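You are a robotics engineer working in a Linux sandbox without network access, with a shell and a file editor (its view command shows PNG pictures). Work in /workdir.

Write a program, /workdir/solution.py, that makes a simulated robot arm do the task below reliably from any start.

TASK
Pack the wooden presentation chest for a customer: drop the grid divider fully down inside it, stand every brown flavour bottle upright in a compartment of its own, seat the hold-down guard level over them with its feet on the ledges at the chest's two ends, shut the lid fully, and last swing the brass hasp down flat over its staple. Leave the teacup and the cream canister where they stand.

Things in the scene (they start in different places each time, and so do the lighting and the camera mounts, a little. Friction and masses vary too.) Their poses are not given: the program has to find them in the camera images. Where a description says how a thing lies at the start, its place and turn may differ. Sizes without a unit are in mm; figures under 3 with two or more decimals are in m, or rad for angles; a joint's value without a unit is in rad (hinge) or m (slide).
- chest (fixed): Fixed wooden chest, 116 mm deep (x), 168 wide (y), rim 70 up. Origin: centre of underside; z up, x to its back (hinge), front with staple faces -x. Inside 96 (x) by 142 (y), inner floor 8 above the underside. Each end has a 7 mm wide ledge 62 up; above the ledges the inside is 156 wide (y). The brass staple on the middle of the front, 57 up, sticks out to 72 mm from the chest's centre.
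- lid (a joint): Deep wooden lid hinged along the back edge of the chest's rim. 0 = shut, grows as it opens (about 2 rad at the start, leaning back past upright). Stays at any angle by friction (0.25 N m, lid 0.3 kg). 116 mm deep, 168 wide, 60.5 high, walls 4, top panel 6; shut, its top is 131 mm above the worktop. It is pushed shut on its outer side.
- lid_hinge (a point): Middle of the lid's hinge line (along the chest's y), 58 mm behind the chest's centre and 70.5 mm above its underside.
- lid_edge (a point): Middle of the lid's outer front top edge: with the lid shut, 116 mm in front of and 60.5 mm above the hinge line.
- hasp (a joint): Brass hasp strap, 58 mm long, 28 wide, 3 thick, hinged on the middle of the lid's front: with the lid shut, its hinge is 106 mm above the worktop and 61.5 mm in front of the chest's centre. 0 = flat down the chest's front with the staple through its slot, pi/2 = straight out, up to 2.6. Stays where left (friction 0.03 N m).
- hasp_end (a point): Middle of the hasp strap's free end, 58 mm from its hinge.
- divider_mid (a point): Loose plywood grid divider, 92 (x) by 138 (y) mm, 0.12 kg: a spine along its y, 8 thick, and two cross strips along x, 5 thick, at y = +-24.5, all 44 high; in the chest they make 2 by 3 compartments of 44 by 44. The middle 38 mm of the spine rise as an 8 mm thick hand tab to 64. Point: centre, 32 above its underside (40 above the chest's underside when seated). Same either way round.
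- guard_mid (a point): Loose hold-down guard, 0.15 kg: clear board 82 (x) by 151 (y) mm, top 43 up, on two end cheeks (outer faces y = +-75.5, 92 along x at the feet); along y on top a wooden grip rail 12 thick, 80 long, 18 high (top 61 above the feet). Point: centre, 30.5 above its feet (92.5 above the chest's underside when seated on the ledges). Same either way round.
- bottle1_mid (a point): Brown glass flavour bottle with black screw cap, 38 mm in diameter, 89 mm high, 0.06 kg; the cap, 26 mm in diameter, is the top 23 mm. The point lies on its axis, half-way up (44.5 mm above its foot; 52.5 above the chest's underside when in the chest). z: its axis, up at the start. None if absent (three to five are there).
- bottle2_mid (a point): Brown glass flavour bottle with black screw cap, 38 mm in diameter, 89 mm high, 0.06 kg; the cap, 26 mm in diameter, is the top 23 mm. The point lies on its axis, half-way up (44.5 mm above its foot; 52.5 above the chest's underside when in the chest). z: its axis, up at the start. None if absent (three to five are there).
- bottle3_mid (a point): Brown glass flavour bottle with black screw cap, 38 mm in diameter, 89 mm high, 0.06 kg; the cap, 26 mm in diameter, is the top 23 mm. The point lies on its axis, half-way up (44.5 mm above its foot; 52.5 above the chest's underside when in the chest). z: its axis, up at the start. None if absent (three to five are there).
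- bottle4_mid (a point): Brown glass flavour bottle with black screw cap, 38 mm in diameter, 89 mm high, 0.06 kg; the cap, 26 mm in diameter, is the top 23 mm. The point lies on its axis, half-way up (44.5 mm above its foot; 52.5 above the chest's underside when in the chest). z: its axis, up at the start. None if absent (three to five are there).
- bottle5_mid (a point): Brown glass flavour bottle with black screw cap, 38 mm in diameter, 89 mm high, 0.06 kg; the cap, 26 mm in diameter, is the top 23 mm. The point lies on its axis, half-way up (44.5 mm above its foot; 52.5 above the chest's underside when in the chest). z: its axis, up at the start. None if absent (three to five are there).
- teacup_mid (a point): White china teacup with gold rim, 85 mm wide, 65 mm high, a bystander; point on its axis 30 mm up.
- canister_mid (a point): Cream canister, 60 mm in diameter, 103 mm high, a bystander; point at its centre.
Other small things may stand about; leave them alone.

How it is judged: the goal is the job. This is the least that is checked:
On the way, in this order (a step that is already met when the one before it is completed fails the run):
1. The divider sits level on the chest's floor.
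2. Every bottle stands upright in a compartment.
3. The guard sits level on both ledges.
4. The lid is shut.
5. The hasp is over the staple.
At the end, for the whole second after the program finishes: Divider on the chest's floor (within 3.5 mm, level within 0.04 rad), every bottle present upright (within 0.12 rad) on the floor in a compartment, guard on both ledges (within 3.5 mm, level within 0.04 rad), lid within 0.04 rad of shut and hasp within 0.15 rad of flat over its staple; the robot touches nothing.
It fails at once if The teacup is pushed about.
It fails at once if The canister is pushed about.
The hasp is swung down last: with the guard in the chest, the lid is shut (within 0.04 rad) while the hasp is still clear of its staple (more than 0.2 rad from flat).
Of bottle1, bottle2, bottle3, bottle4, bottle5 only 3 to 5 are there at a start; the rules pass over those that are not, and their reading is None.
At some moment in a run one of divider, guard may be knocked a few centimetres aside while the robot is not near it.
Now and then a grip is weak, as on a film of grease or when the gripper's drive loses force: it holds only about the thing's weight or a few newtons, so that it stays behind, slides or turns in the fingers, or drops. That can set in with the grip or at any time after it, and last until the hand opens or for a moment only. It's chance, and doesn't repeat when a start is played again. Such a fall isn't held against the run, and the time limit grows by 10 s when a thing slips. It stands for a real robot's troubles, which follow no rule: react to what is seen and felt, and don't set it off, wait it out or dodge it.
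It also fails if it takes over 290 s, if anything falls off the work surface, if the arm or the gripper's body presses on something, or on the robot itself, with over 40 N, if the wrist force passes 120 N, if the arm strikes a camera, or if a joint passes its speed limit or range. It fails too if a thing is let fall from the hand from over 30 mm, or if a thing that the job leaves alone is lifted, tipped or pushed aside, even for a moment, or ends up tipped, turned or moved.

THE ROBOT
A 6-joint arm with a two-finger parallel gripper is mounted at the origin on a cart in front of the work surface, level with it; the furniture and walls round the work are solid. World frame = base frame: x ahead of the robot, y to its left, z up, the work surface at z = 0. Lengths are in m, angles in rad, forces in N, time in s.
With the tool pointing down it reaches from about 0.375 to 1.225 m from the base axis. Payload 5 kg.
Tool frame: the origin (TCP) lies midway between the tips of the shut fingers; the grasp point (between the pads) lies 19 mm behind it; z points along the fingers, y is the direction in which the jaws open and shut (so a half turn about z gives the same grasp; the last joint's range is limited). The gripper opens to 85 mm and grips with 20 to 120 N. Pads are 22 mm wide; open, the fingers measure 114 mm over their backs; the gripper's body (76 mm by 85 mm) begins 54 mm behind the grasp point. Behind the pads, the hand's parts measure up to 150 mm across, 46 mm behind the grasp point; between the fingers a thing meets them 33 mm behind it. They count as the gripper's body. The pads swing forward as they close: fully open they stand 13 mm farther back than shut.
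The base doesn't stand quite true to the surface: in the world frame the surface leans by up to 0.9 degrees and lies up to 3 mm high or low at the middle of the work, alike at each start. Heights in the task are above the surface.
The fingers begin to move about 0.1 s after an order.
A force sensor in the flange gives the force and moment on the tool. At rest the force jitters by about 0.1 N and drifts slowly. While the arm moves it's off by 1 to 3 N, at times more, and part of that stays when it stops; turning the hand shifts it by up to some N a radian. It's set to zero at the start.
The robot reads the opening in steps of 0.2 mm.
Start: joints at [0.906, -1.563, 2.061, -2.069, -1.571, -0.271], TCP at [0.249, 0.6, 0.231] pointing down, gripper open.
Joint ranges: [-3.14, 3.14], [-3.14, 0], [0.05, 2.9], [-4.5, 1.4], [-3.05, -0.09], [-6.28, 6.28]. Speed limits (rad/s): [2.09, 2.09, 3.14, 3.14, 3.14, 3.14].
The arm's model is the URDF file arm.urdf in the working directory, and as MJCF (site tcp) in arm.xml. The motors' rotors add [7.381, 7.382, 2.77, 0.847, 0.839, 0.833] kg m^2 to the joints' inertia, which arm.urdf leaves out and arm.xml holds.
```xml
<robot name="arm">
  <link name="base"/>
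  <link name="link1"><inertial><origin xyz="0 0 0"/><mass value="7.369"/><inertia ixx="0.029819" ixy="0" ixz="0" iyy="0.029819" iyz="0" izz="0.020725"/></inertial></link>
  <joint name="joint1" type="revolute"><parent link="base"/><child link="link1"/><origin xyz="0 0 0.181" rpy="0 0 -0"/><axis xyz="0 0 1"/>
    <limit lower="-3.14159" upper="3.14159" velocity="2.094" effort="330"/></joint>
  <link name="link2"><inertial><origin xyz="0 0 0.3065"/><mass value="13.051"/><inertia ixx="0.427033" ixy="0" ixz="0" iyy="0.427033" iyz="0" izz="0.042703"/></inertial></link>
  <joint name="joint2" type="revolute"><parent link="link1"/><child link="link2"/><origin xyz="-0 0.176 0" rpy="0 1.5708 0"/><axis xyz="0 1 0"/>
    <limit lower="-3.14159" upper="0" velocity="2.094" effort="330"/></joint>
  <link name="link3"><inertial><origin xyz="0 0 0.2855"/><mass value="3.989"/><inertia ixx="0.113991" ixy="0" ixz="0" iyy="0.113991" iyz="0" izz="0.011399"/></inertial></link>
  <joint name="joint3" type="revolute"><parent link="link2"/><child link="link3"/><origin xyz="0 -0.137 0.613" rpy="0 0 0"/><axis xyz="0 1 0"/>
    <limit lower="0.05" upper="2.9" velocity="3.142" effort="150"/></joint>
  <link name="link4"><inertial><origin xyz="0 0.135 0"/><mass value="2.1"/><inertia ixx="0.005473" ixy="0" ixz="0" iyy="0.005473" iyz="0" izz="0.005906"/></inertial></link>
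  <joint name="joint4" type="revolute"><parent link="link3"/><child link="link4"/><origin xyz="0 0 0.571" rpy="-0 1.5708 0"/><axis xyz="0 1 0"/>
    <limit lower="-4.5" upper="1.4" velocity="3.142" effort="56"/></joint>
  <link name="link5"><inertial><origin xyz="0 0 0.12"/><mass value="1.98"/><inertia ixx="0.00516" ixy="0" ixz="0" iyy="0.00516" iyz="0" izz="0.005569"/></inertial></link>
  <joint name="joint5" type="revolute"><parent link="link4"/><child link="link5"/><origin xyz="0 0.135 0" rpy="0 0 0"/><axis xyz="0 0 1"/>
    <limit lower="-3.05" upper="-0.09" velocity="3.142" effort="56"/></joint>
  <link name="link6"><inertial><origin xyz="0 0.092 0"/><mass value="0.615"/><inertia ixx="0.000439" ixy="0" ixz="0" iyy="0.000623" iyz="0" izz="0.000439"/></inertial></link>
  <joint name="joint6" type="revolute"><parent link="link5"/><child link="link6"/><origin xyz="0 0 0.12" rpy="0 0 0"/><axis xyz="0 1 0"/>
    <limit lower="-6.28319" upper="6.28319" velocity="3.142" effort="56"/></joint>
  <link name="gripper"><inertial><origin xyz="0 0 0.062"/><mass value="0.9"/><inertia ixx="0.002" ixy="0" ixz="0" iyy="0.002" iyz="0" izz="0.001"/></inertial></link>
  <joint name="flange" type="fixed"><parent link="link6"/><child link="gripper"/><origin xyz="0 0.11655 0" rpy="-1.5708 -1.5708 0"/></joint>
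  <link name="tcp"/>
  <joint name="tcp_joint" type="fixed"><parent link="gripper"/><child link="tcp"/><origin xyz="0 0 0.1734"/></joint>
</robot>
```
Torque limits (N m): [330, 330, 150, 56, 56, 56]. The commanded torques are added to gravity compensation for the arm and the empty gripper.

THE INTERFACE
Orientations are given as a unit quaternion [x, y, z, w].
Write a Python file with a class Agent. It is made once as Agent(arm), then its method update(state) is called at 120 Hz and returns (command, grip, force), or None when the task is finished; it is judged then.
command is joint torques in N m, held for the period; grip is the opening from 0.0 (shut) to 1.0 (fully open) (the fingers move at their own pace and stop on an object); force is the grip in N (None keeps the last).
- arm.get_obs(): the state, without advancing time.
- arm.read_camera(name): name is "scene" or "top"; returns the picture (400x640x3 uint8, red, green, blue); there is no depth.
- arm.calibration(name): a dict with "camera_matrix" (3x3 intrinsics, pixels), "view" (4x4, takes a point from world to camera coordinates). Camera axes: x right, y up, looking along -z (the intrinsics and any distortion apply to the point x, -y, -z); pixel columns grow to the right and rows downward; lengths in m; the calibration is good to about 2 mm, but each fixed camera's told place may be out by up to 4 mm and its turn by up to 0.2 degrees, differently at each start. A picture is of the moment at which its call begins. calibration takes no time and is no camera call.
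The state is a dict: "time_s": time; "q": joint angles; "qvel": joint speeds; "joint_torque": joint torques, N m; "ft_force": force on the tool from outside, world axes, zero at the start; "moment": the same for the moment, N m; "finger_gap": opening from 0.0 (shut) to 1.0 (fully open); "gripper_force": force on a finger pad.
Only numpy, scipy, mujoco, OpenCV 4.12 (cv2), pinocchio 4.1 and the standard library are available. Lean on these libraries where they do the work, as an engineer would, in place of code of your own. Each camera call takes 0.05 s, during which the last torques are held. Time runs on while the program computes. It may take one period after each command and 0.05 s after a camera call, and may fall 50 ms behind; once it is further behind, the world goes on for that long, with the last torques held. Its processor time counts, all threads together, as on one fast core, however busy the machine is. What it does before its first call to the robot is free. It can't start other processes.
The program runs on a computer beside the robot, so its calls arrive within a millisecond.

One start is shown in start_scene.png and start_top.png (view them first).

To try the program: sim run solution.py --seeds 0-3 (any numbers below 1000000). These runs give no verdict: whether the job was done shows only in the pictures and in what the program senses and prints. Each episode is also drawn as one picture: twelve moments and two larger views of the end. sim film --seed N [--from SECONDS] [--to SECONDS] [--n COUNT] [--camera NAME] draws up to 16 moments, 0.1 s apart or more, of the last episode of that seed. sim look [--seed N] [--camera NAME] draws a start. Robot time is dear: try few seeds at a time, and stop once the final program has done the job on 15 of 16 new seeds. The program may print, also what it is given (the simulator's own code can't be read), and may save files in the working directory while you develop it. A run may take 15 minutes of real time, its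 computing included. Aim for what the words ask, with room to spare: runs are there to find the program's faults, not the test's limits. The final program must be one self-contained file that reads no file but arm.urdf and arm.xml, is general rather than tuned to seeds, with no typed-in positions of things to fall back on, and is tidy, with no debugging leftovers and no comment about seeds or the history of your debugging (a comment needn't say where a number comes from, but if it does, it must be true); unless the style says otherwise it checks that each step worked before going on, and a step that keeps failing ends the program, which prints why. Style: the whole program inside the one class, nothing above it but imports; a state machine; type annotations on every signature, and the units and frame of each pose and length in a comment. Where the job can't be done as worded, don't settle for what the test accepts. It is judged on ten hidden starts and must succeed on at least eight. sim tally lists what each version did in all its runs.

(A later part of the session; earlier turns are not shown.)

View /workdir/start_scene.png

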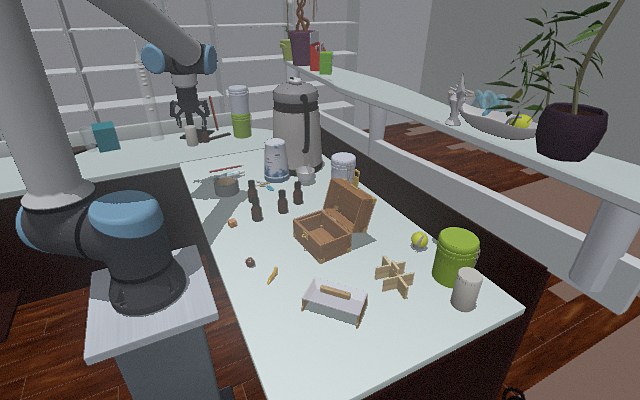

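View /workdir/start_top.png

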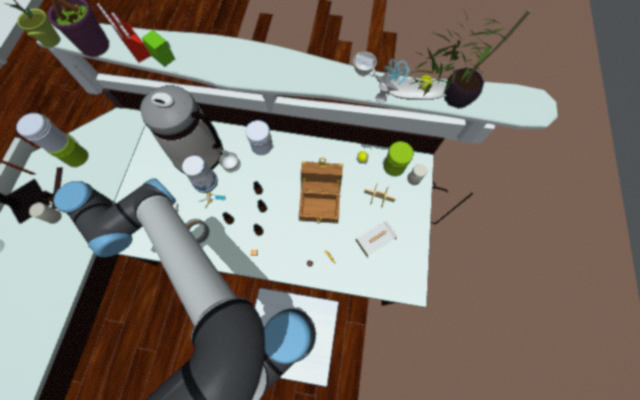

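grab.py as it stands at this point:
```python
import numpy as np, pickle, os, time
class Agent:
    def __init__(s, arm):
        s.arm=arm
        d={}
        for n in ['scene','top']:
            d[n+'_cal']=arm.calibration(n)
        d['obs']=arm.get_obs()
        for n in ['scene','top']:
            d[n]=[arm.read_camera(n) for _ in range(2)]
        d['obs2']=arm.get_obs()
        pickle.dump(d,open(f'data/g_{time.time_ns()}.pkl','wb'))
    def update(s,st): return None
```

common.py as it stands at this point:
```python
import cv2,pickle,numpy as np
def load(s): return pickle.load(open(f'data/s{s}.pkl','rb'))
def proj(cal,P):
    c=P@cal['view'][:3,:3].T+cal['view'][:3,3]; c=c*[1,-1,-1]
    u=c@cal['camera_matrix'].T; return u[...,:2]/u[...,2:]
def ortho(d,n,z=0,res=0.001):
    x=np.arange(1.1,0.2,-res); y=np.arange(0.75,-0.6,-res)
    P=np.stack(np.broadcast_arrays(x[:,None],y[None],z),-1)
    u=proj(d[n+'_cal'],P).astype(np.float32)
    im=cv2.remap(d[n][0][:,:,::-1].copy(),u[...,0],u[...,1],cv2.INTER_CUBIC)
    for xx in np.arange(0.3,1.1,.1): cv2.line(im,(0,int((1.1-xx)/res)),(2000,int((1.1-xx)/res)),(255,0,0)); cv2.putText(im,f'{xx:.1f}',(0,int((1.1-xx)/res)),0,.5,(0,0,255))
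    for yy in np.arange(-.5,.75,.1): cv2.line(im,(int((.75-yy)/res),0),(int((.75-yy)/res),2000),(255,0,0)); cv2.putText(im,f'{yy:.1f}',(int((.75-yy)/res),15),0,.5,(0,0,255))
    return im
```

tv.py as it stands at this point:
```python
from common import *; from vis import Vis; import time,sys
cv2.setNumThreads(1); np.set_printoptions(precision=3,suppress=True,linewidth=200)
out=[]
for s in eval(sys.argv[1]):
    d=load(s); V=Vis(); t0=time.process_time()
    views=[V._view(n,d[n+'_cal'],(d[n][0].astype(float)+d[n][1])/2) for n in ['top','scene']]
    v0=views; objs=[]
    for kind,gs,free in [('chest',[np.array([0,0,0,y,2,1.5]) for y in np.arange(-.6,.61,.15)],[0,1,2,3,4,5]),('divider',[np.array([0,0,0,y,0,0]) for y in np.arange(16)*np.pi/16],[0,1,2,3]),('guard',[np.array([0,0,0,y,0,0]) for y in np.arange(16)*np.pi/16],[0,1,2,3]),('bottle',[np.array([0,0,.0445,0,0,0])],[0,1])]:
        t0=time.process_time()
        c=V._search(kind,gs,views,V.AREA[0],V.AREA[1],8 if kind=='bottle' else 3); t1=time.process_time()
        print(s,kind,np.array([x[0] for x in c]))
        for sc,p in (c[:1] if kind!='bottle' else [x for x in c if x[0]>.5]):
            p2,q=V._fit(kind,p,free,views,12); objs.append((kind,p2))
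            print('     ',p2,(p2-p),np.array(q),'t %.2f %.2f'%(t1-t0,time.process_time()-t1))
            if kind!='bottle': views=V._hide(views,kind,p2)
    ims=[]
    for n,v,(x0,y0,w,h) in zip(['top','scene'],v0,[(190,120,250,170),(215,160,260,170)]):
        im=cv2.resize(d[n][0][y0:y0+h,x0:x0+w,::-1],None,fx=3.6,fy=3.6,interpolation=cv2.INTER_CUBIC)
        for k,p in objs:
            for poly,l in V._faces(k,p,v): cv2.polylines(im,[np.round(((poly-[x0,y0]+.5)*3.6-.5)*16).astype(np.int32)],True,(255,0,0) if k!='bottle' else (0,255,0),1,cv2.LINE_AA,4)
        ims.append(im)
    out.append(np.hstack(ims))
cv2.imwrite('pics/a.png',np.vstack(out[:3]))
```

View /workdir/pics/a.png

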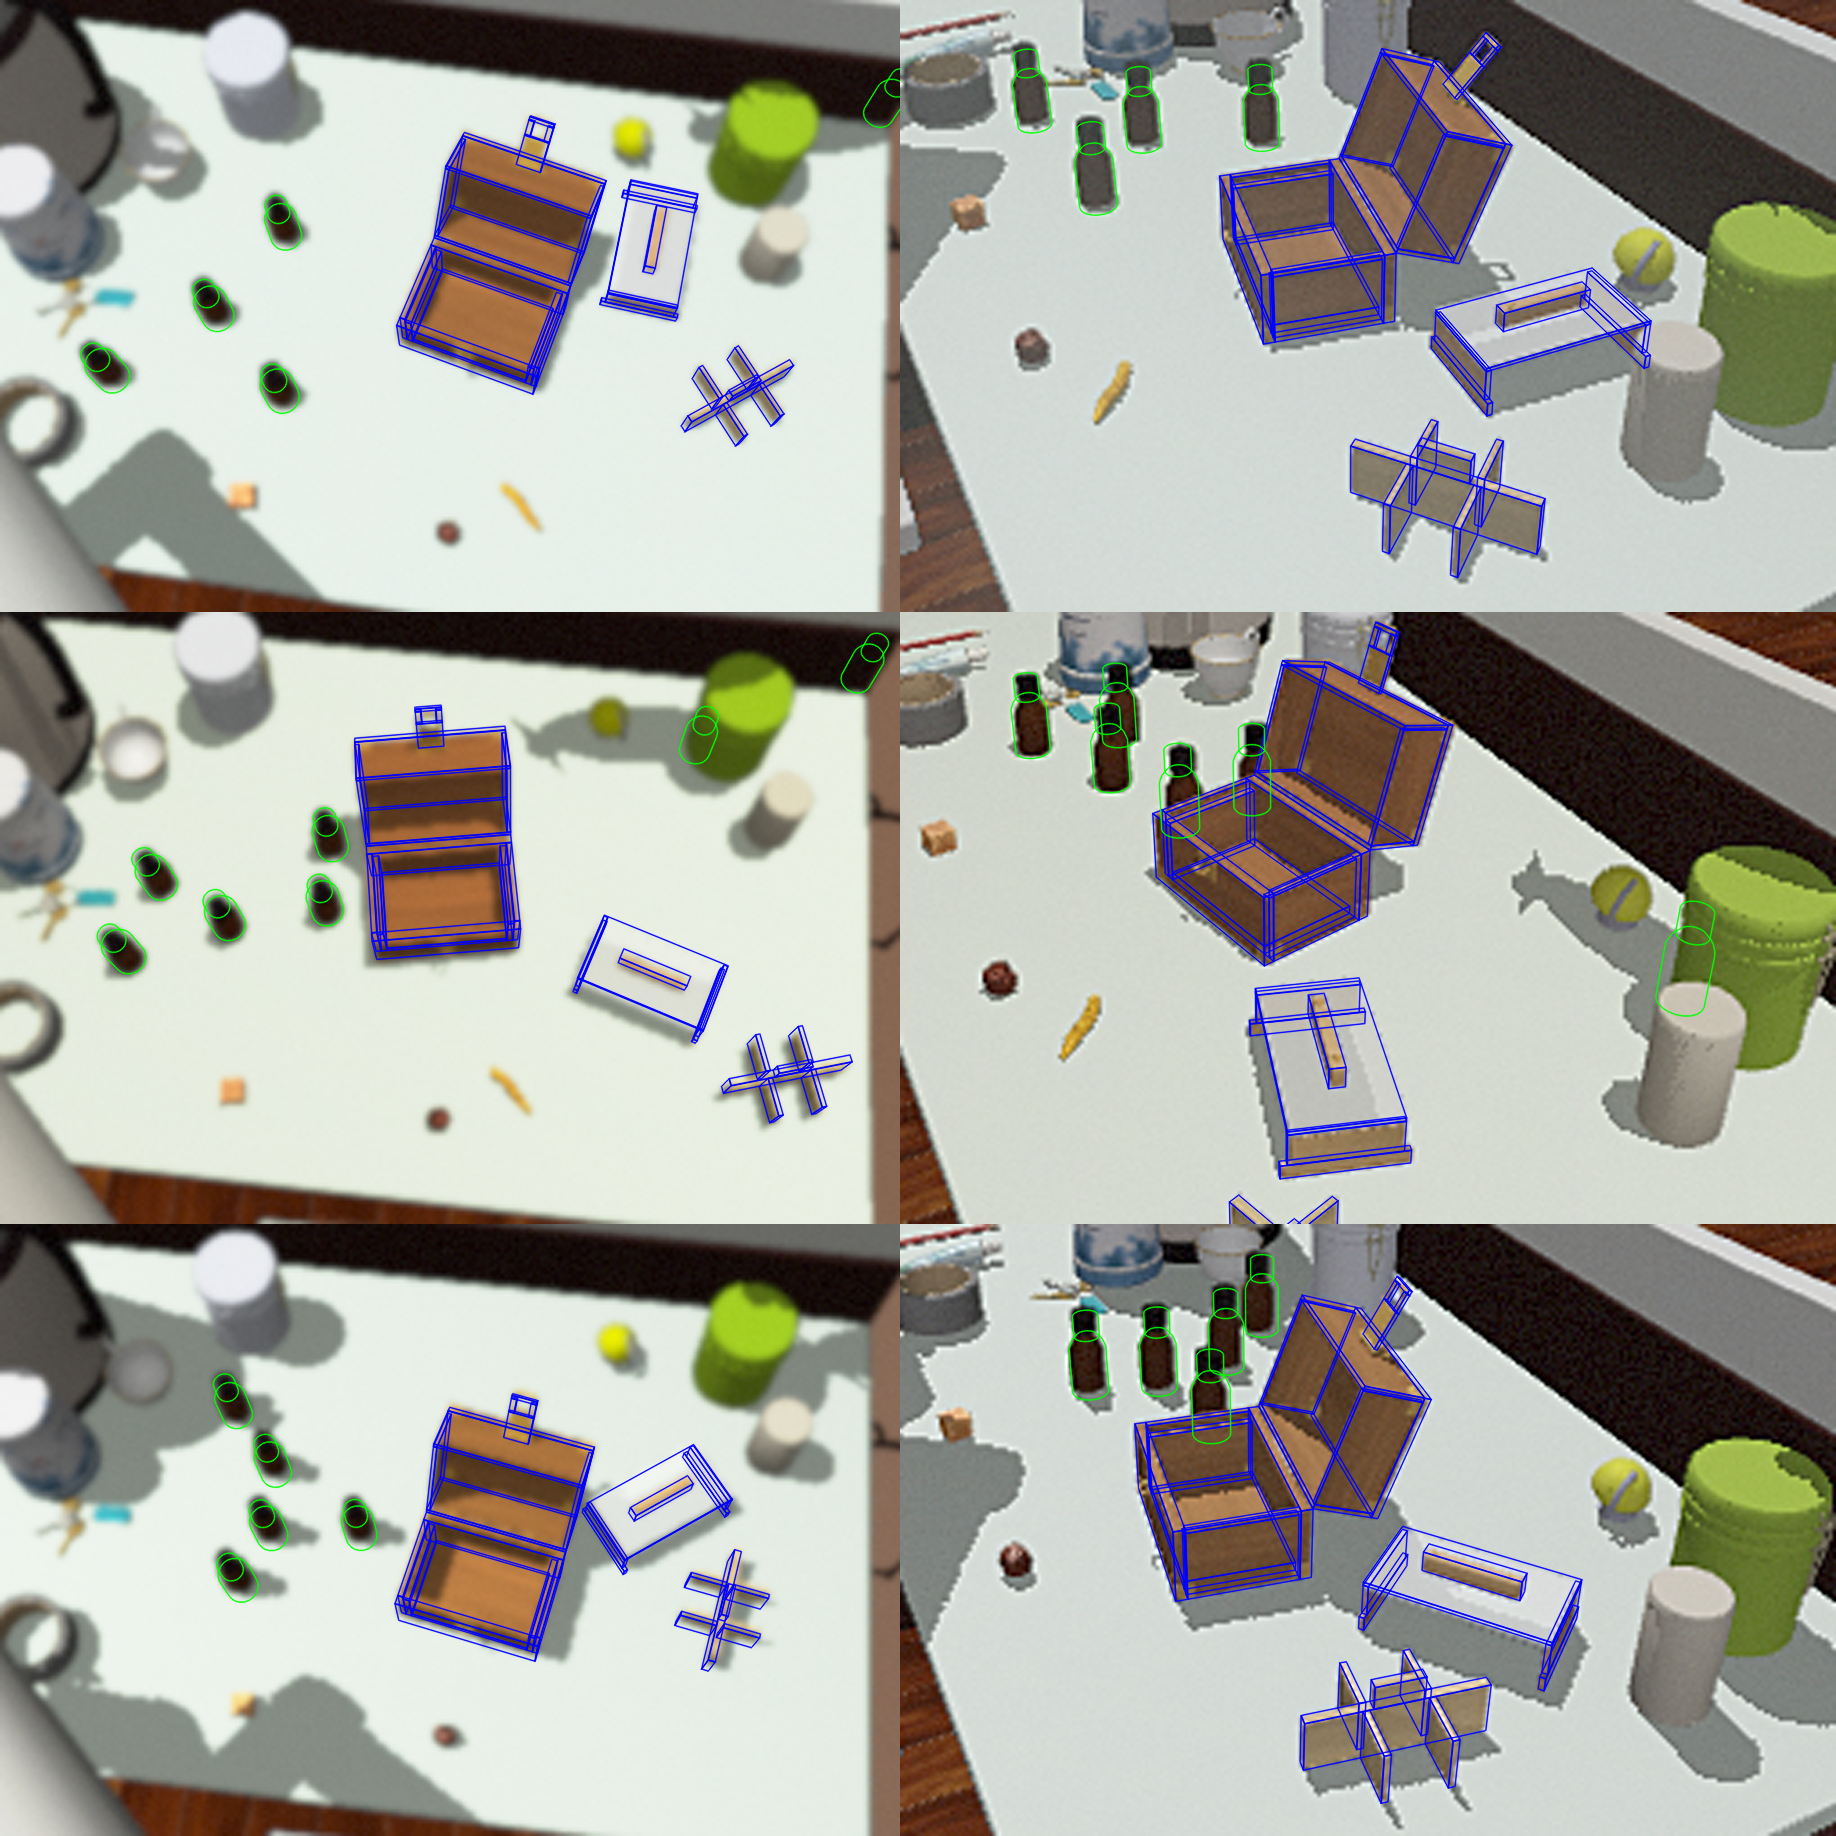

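```bash
cd /workdir; ls; cat > tk.py <<'E'
import numpy as np, mujoco
from scipy.spatial.transform import Rotation as R
m=mujoco.MjModel.from_xml_path('arm.xml'); d=mujoco.MjData(m)
def ik(p,r,q):
    for _ in range(60):
        d.qpos[:]=q; mujoco.mj_kinematics(m,d); mujoco.mj_comPos(m,d); J=np.zeros((6,6)); mujoco.mj_jacSite(m,d,J[:3],J[3:],0)
        e=np.r_[p-d.site_xpos[0],R.from_matrix(r@d.site_xmat[0].reshape(3,3).T).as_rotvec()]
        q=q+np.clip(np.linalg.solve(J,e),-.2,.2)
    return q.round(2),round(np.linalg.norm(e),4),d.xpos[3].round(3)
for x,z,l in [(.32,.107,0),(.325,.09,.1),(.335,.08,.175),(.345,.076,.175),(.345,.076,.26),(.394,.08,.35),(.394,.08,.5)]:
  for yaw in (-.25,.25):
    print(x,l,yaw,*ik(np.array([x,0,z]),R.from_euler('ZYX',[yaw,-l,0]).as_matrix()@np.diag([1,-1,-1]),np.array([-.4,-1.7,2.4,-2.2,-1.57,0])))
E
python3 tk.py
```

```bash
cd /workdir; rm -f pics/look_*; for s in $(seq 100 159); do sim look --seed $s --camera top; done >/dev/null; python3 -c "
import cv2,glob,numpy as np
fs=sorted(glob.glob('pics/look_*'),key=lambda f:int(f[10:-4]))
ims=[cv2.resize(cv2.imread(f)[135:265,195:375],None,fx=1.4,fy=1.4,interpolation=cv2.INTER_CUBIC) for f in fs]
for i,m in enumerate(ims): cv2.putText(m,str(100+i),(200,175),0,.5,(0,0,255))
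ims+=[ims[0]*0]*4
cv2.imwrite('pics/a.png',np.vstack([np.hstack(ims[i*8:i*8+8]) for i in range(8)]))"; rm pics/look_*
```

View /workdir/pics/a.png

```text
arm.urdf
arm.xml
common.py
data
grab.py
pics
plot.py
start_scene.png
start_top.png
t1.py
tv.py
vis.py
0.32 0 -0.25 [-0.57 -2.16  2.7  -2.11 -1.57 -0.32] 0.0 [-0.265  0.218  0.69 ]
0.32 0 0.25 [-0.57 -2.16  2.7  -2.11 -1.57 -0.82] 0.0 [-0.265  0.218  0.69 ]
0.325 0.1 -0.25 [-0.6  -2.19  2.77 -2.24 -1.54 -0.35] 0.0 [-0.272  0.234  0.679]
0.325 0.1 0.25 [-0.65 -2.2   2.77 -2.2  -1.49 -0.9 ] 0.0 [-0.265  0.25   0.676]
0.335 0.175 -0.25 [-0.61 -2.18  2.81 -2.37 -1.51 -0.35] 0.0 [-0.266  0.233  0.683]
0.335 0.175 0.25 [-0.7  -2.21  2.8  -2.27 -1.43 -0.94] 0.0 [-0.254  0.264  0.674]
0.345 0.175 -0.25 [-0.59 -2.12  2.81 -2.42 -1.51 -0.33] 0.0 [-0.245  0.209  0.704]
0.345 0.175 0.25 [-0.67 -2.14  2.8  -2.33 -1.43 -0.91] 0.0 [-0.237  0.237  0.696]
0.345 0.26 -0.25 [-0.62 -2.18  2.85 -2.48 -1.48 -0.36] 0.0 [-0.264  0.237  0.682]
0.345 0.26 0.25 [-0.76 -2.23  2.84 -2.32 -1.35 -0.99] 0.0 [-0.248  0.288  0.664]
0.394 0.35 -0.25 [-0.54 -1.99  2.84 -2.76 -1.47 -0.27] 0.0 [-0.192  0.16   0.742]
0.394 0.35 0.25 [-0.7  -2.06  2.82 -2.54 -1.29 -0.92] 0.0 [-0.193  0.215  0.723]
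0.394 0.5 -0.25 [-0.6  -1.98  2.93 -2.99 -1.41 -0.31] 0.0 [-0.181  0.17   0.743]
0.394 0.5 0.25 [-0.86 -2.17  2.9  -2.54 -1.13 -1.06] 0.0 [-0.197  0.289  0.686]
```

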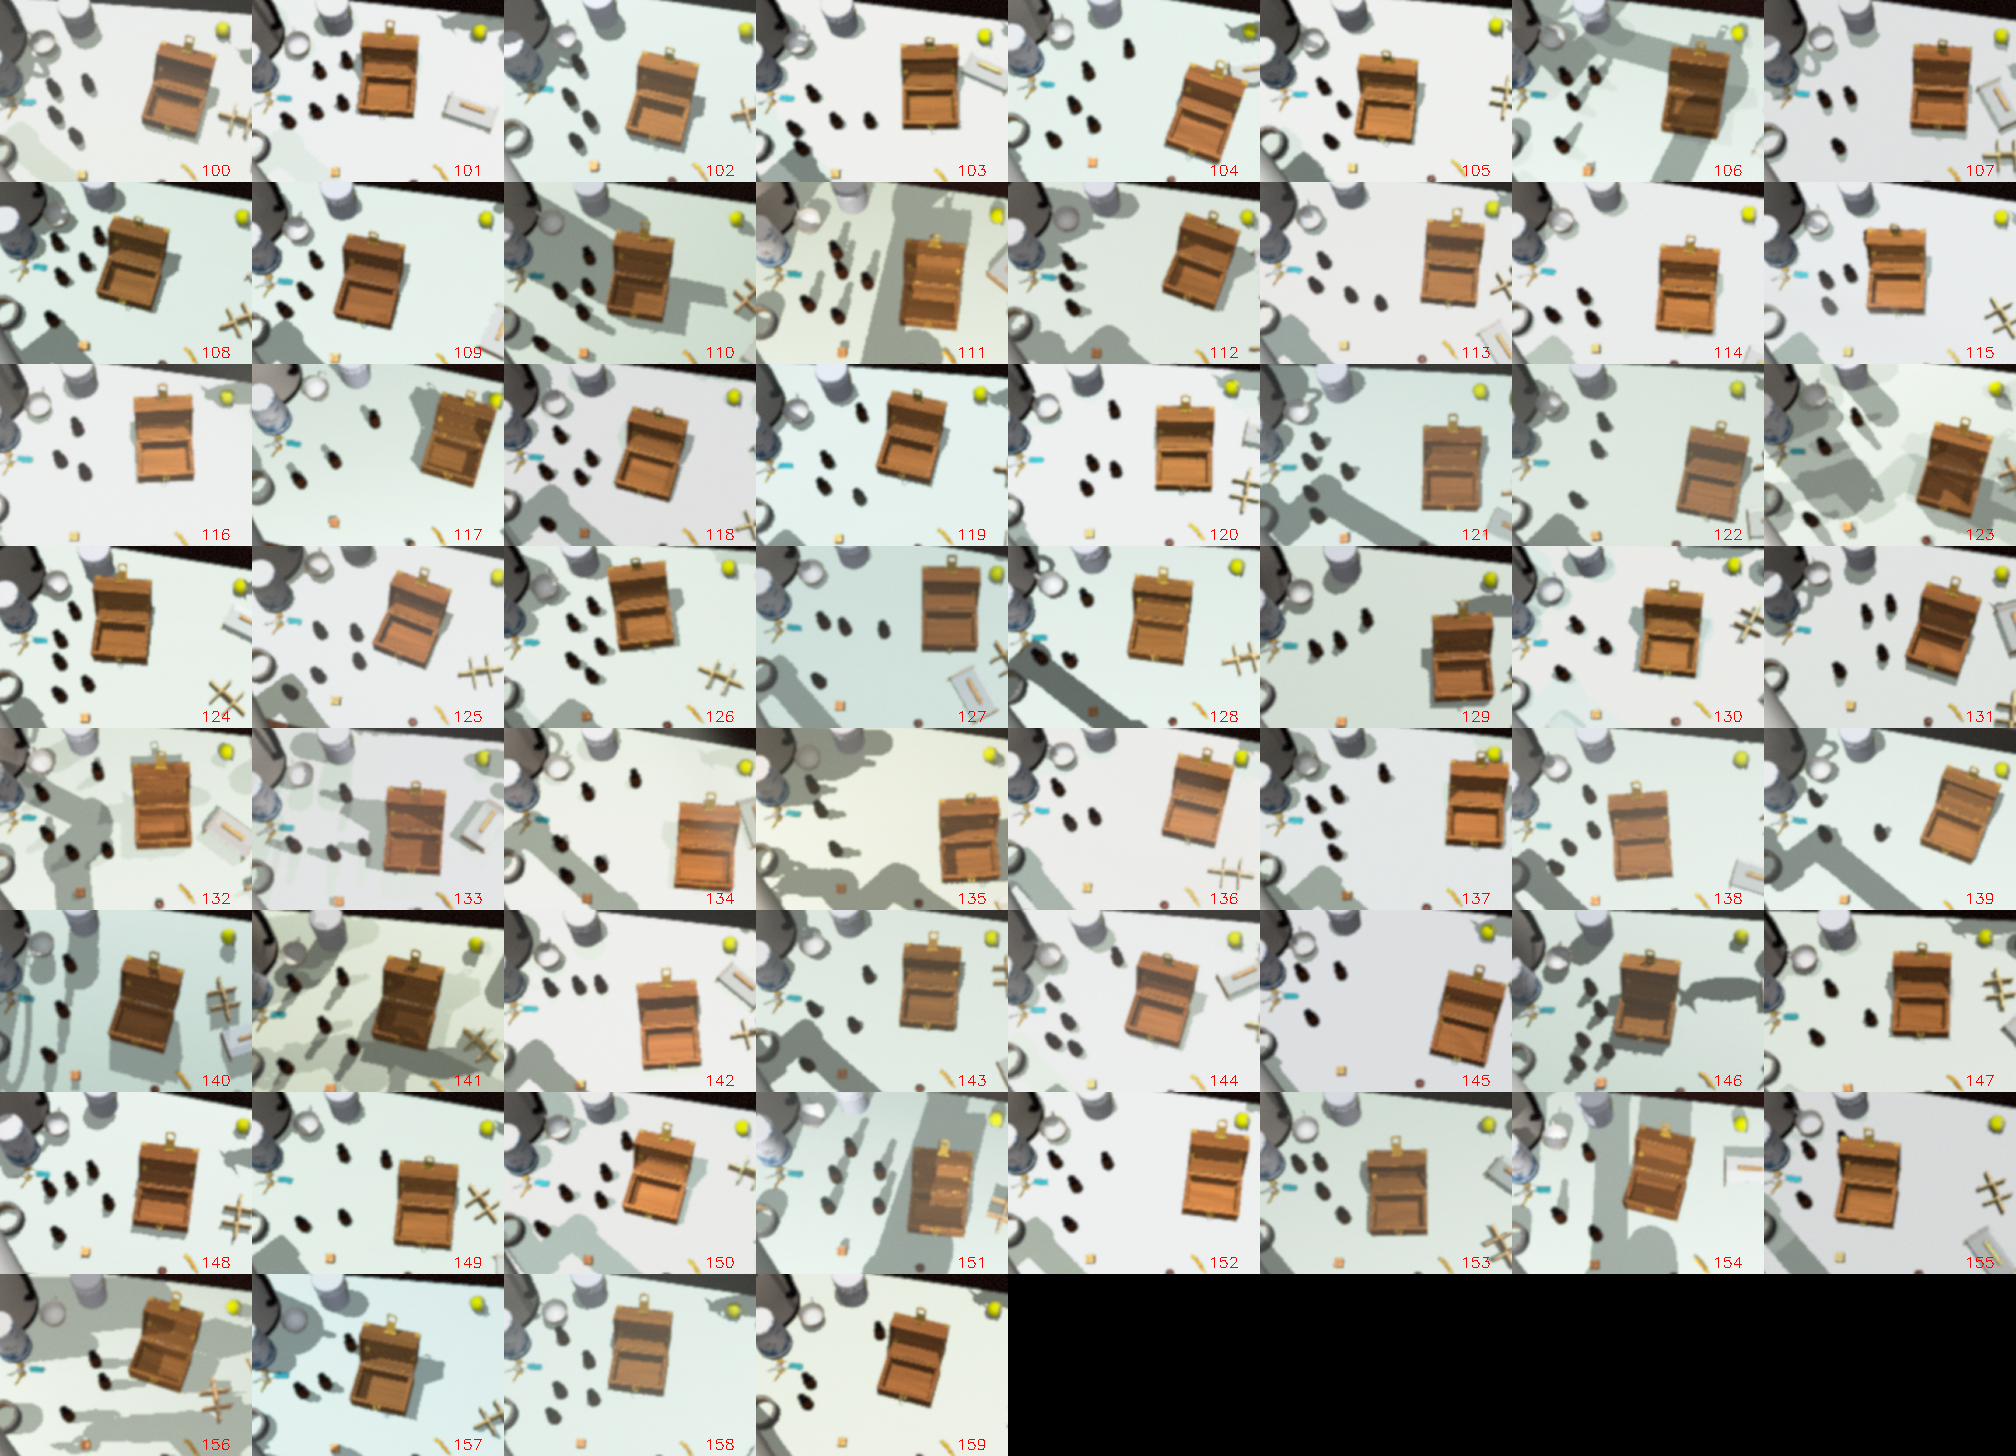

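```bash
cd /workdir; for s in 100 104 106 108 110 111 115 121 123 128 133 138 140 141 146 150 151 155 157 159; do sim run grab.py --seeds $s >/dev/null; mv data/g_*.pkl data/s$s.pkl; done; python3 -c "
from common import *
ims=[]
for s in [12,115,138,155,150,108]:
  d=load(s); ims.append(np.vstack([cv2.resize(d['top'][0][140:230,225:325,::-1],None,fx=6,fy=6,interpolation=cv2.INTER_CUBIC),cv2.resize(d['scene'][0][155:215,265:365,::-1],None,fx=6,fy=6,interpolation=cv2.INTER_CUBIC)]))
cv2.imwrite('pics/a.png',np.vstack([np.hstack(ims[:3]),np.hstack(ims[3:])]))"
```

View /workdir/pics/a.png

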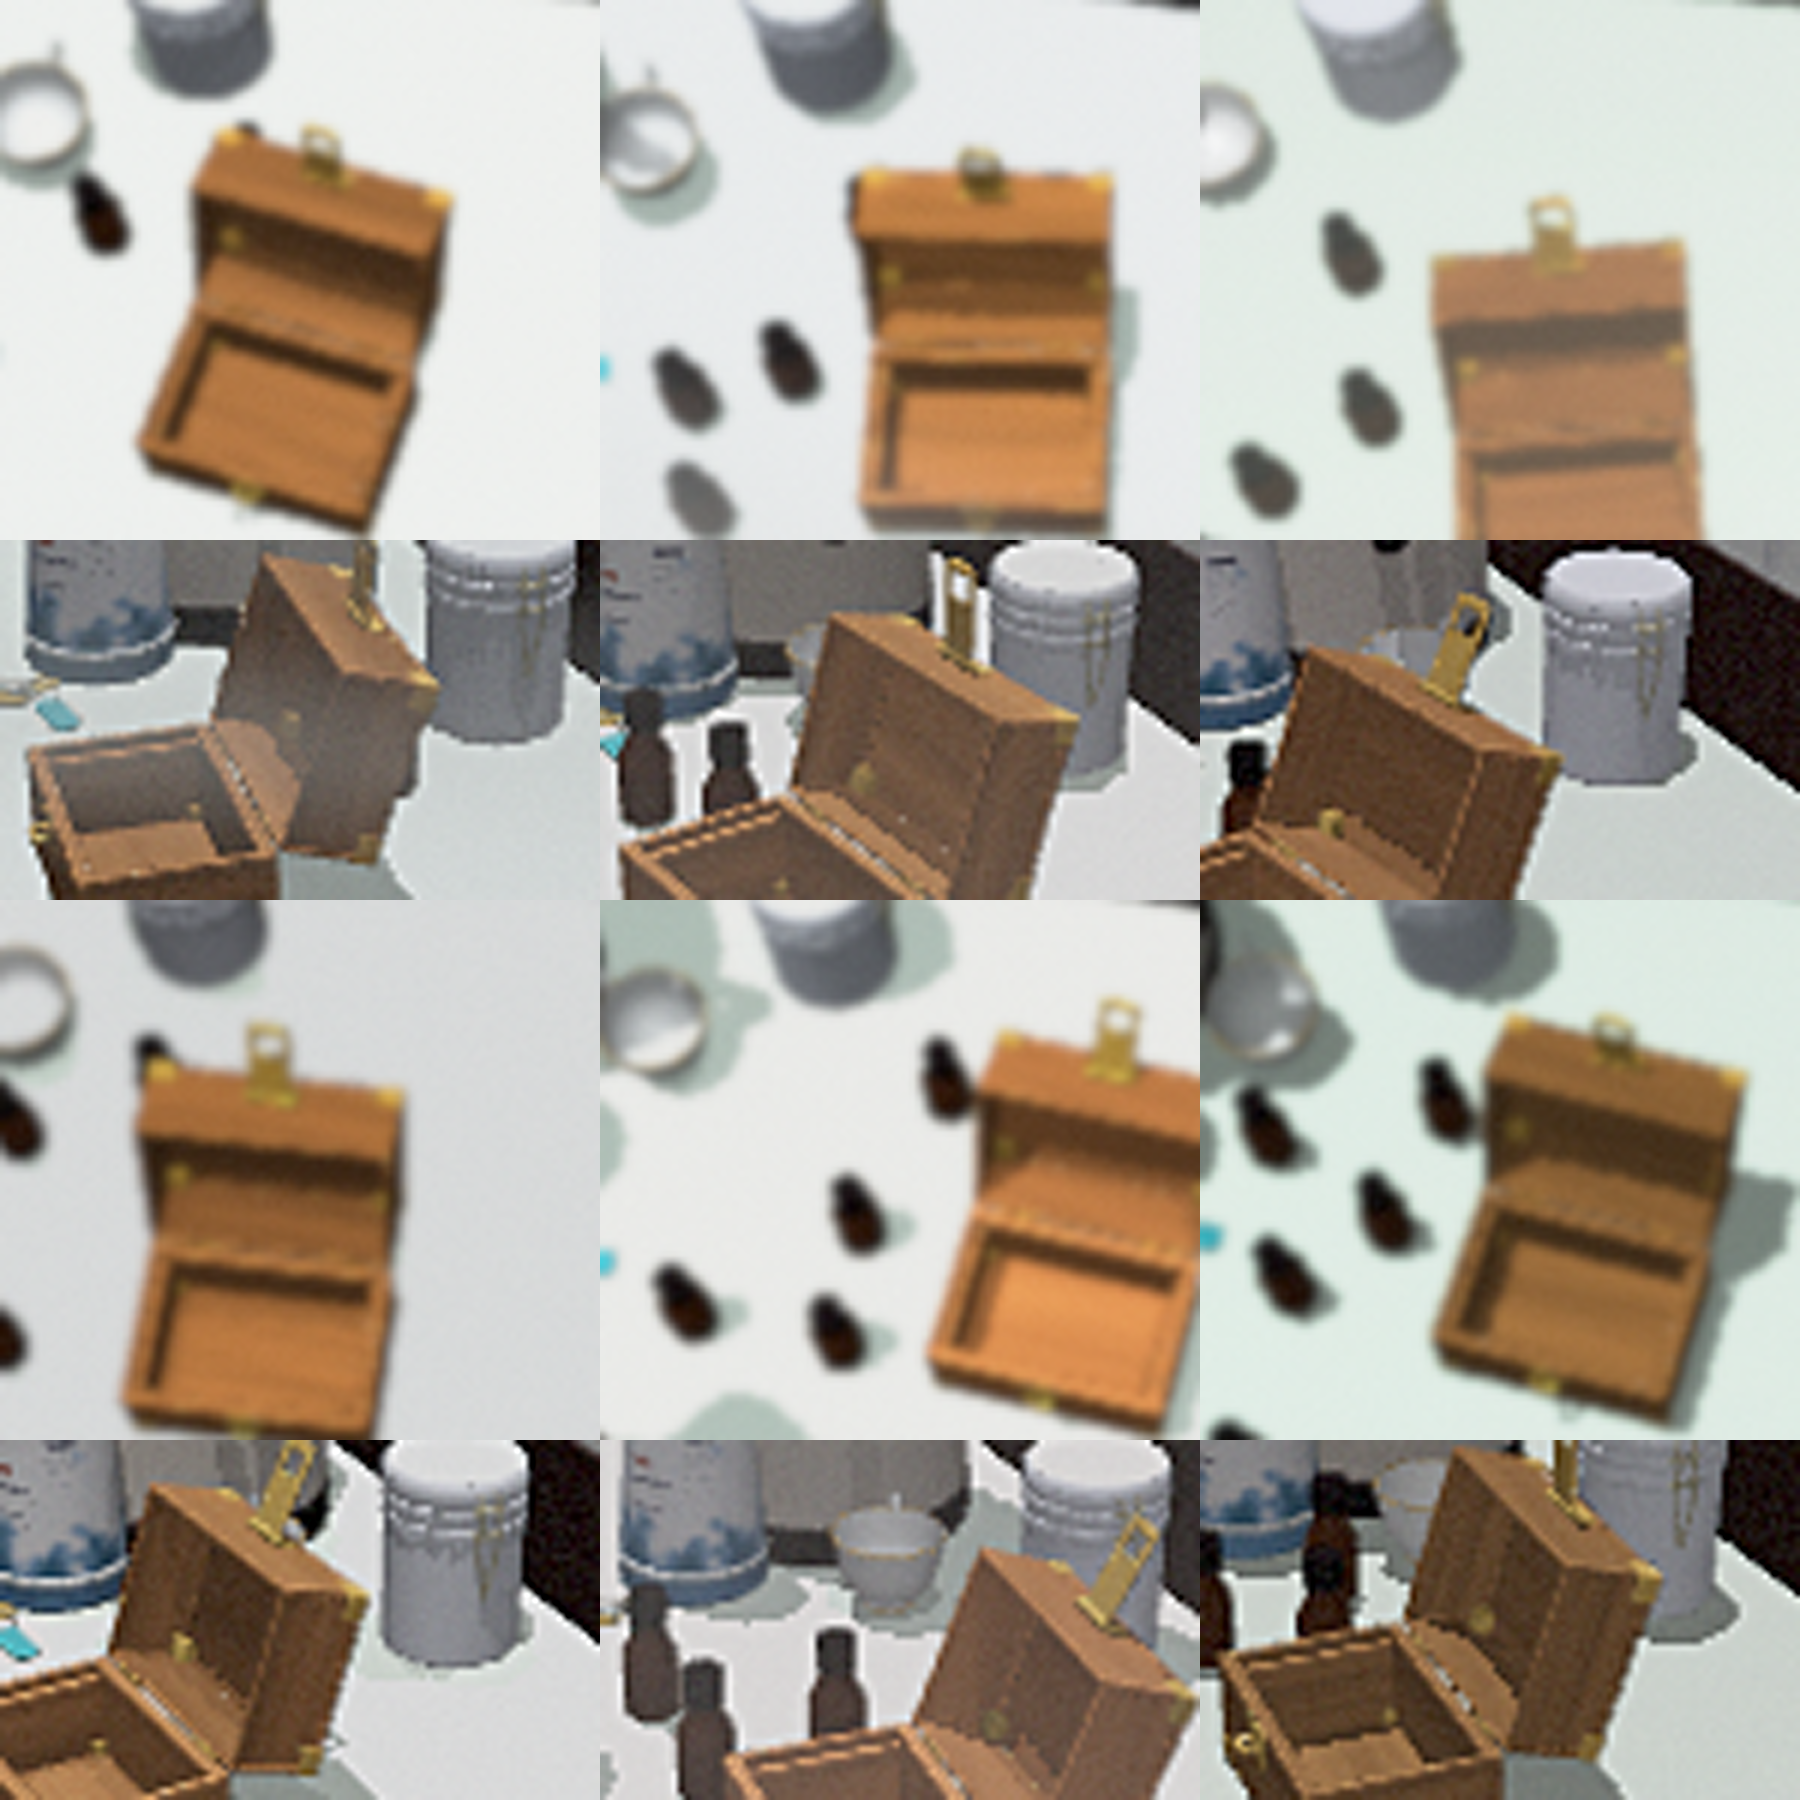

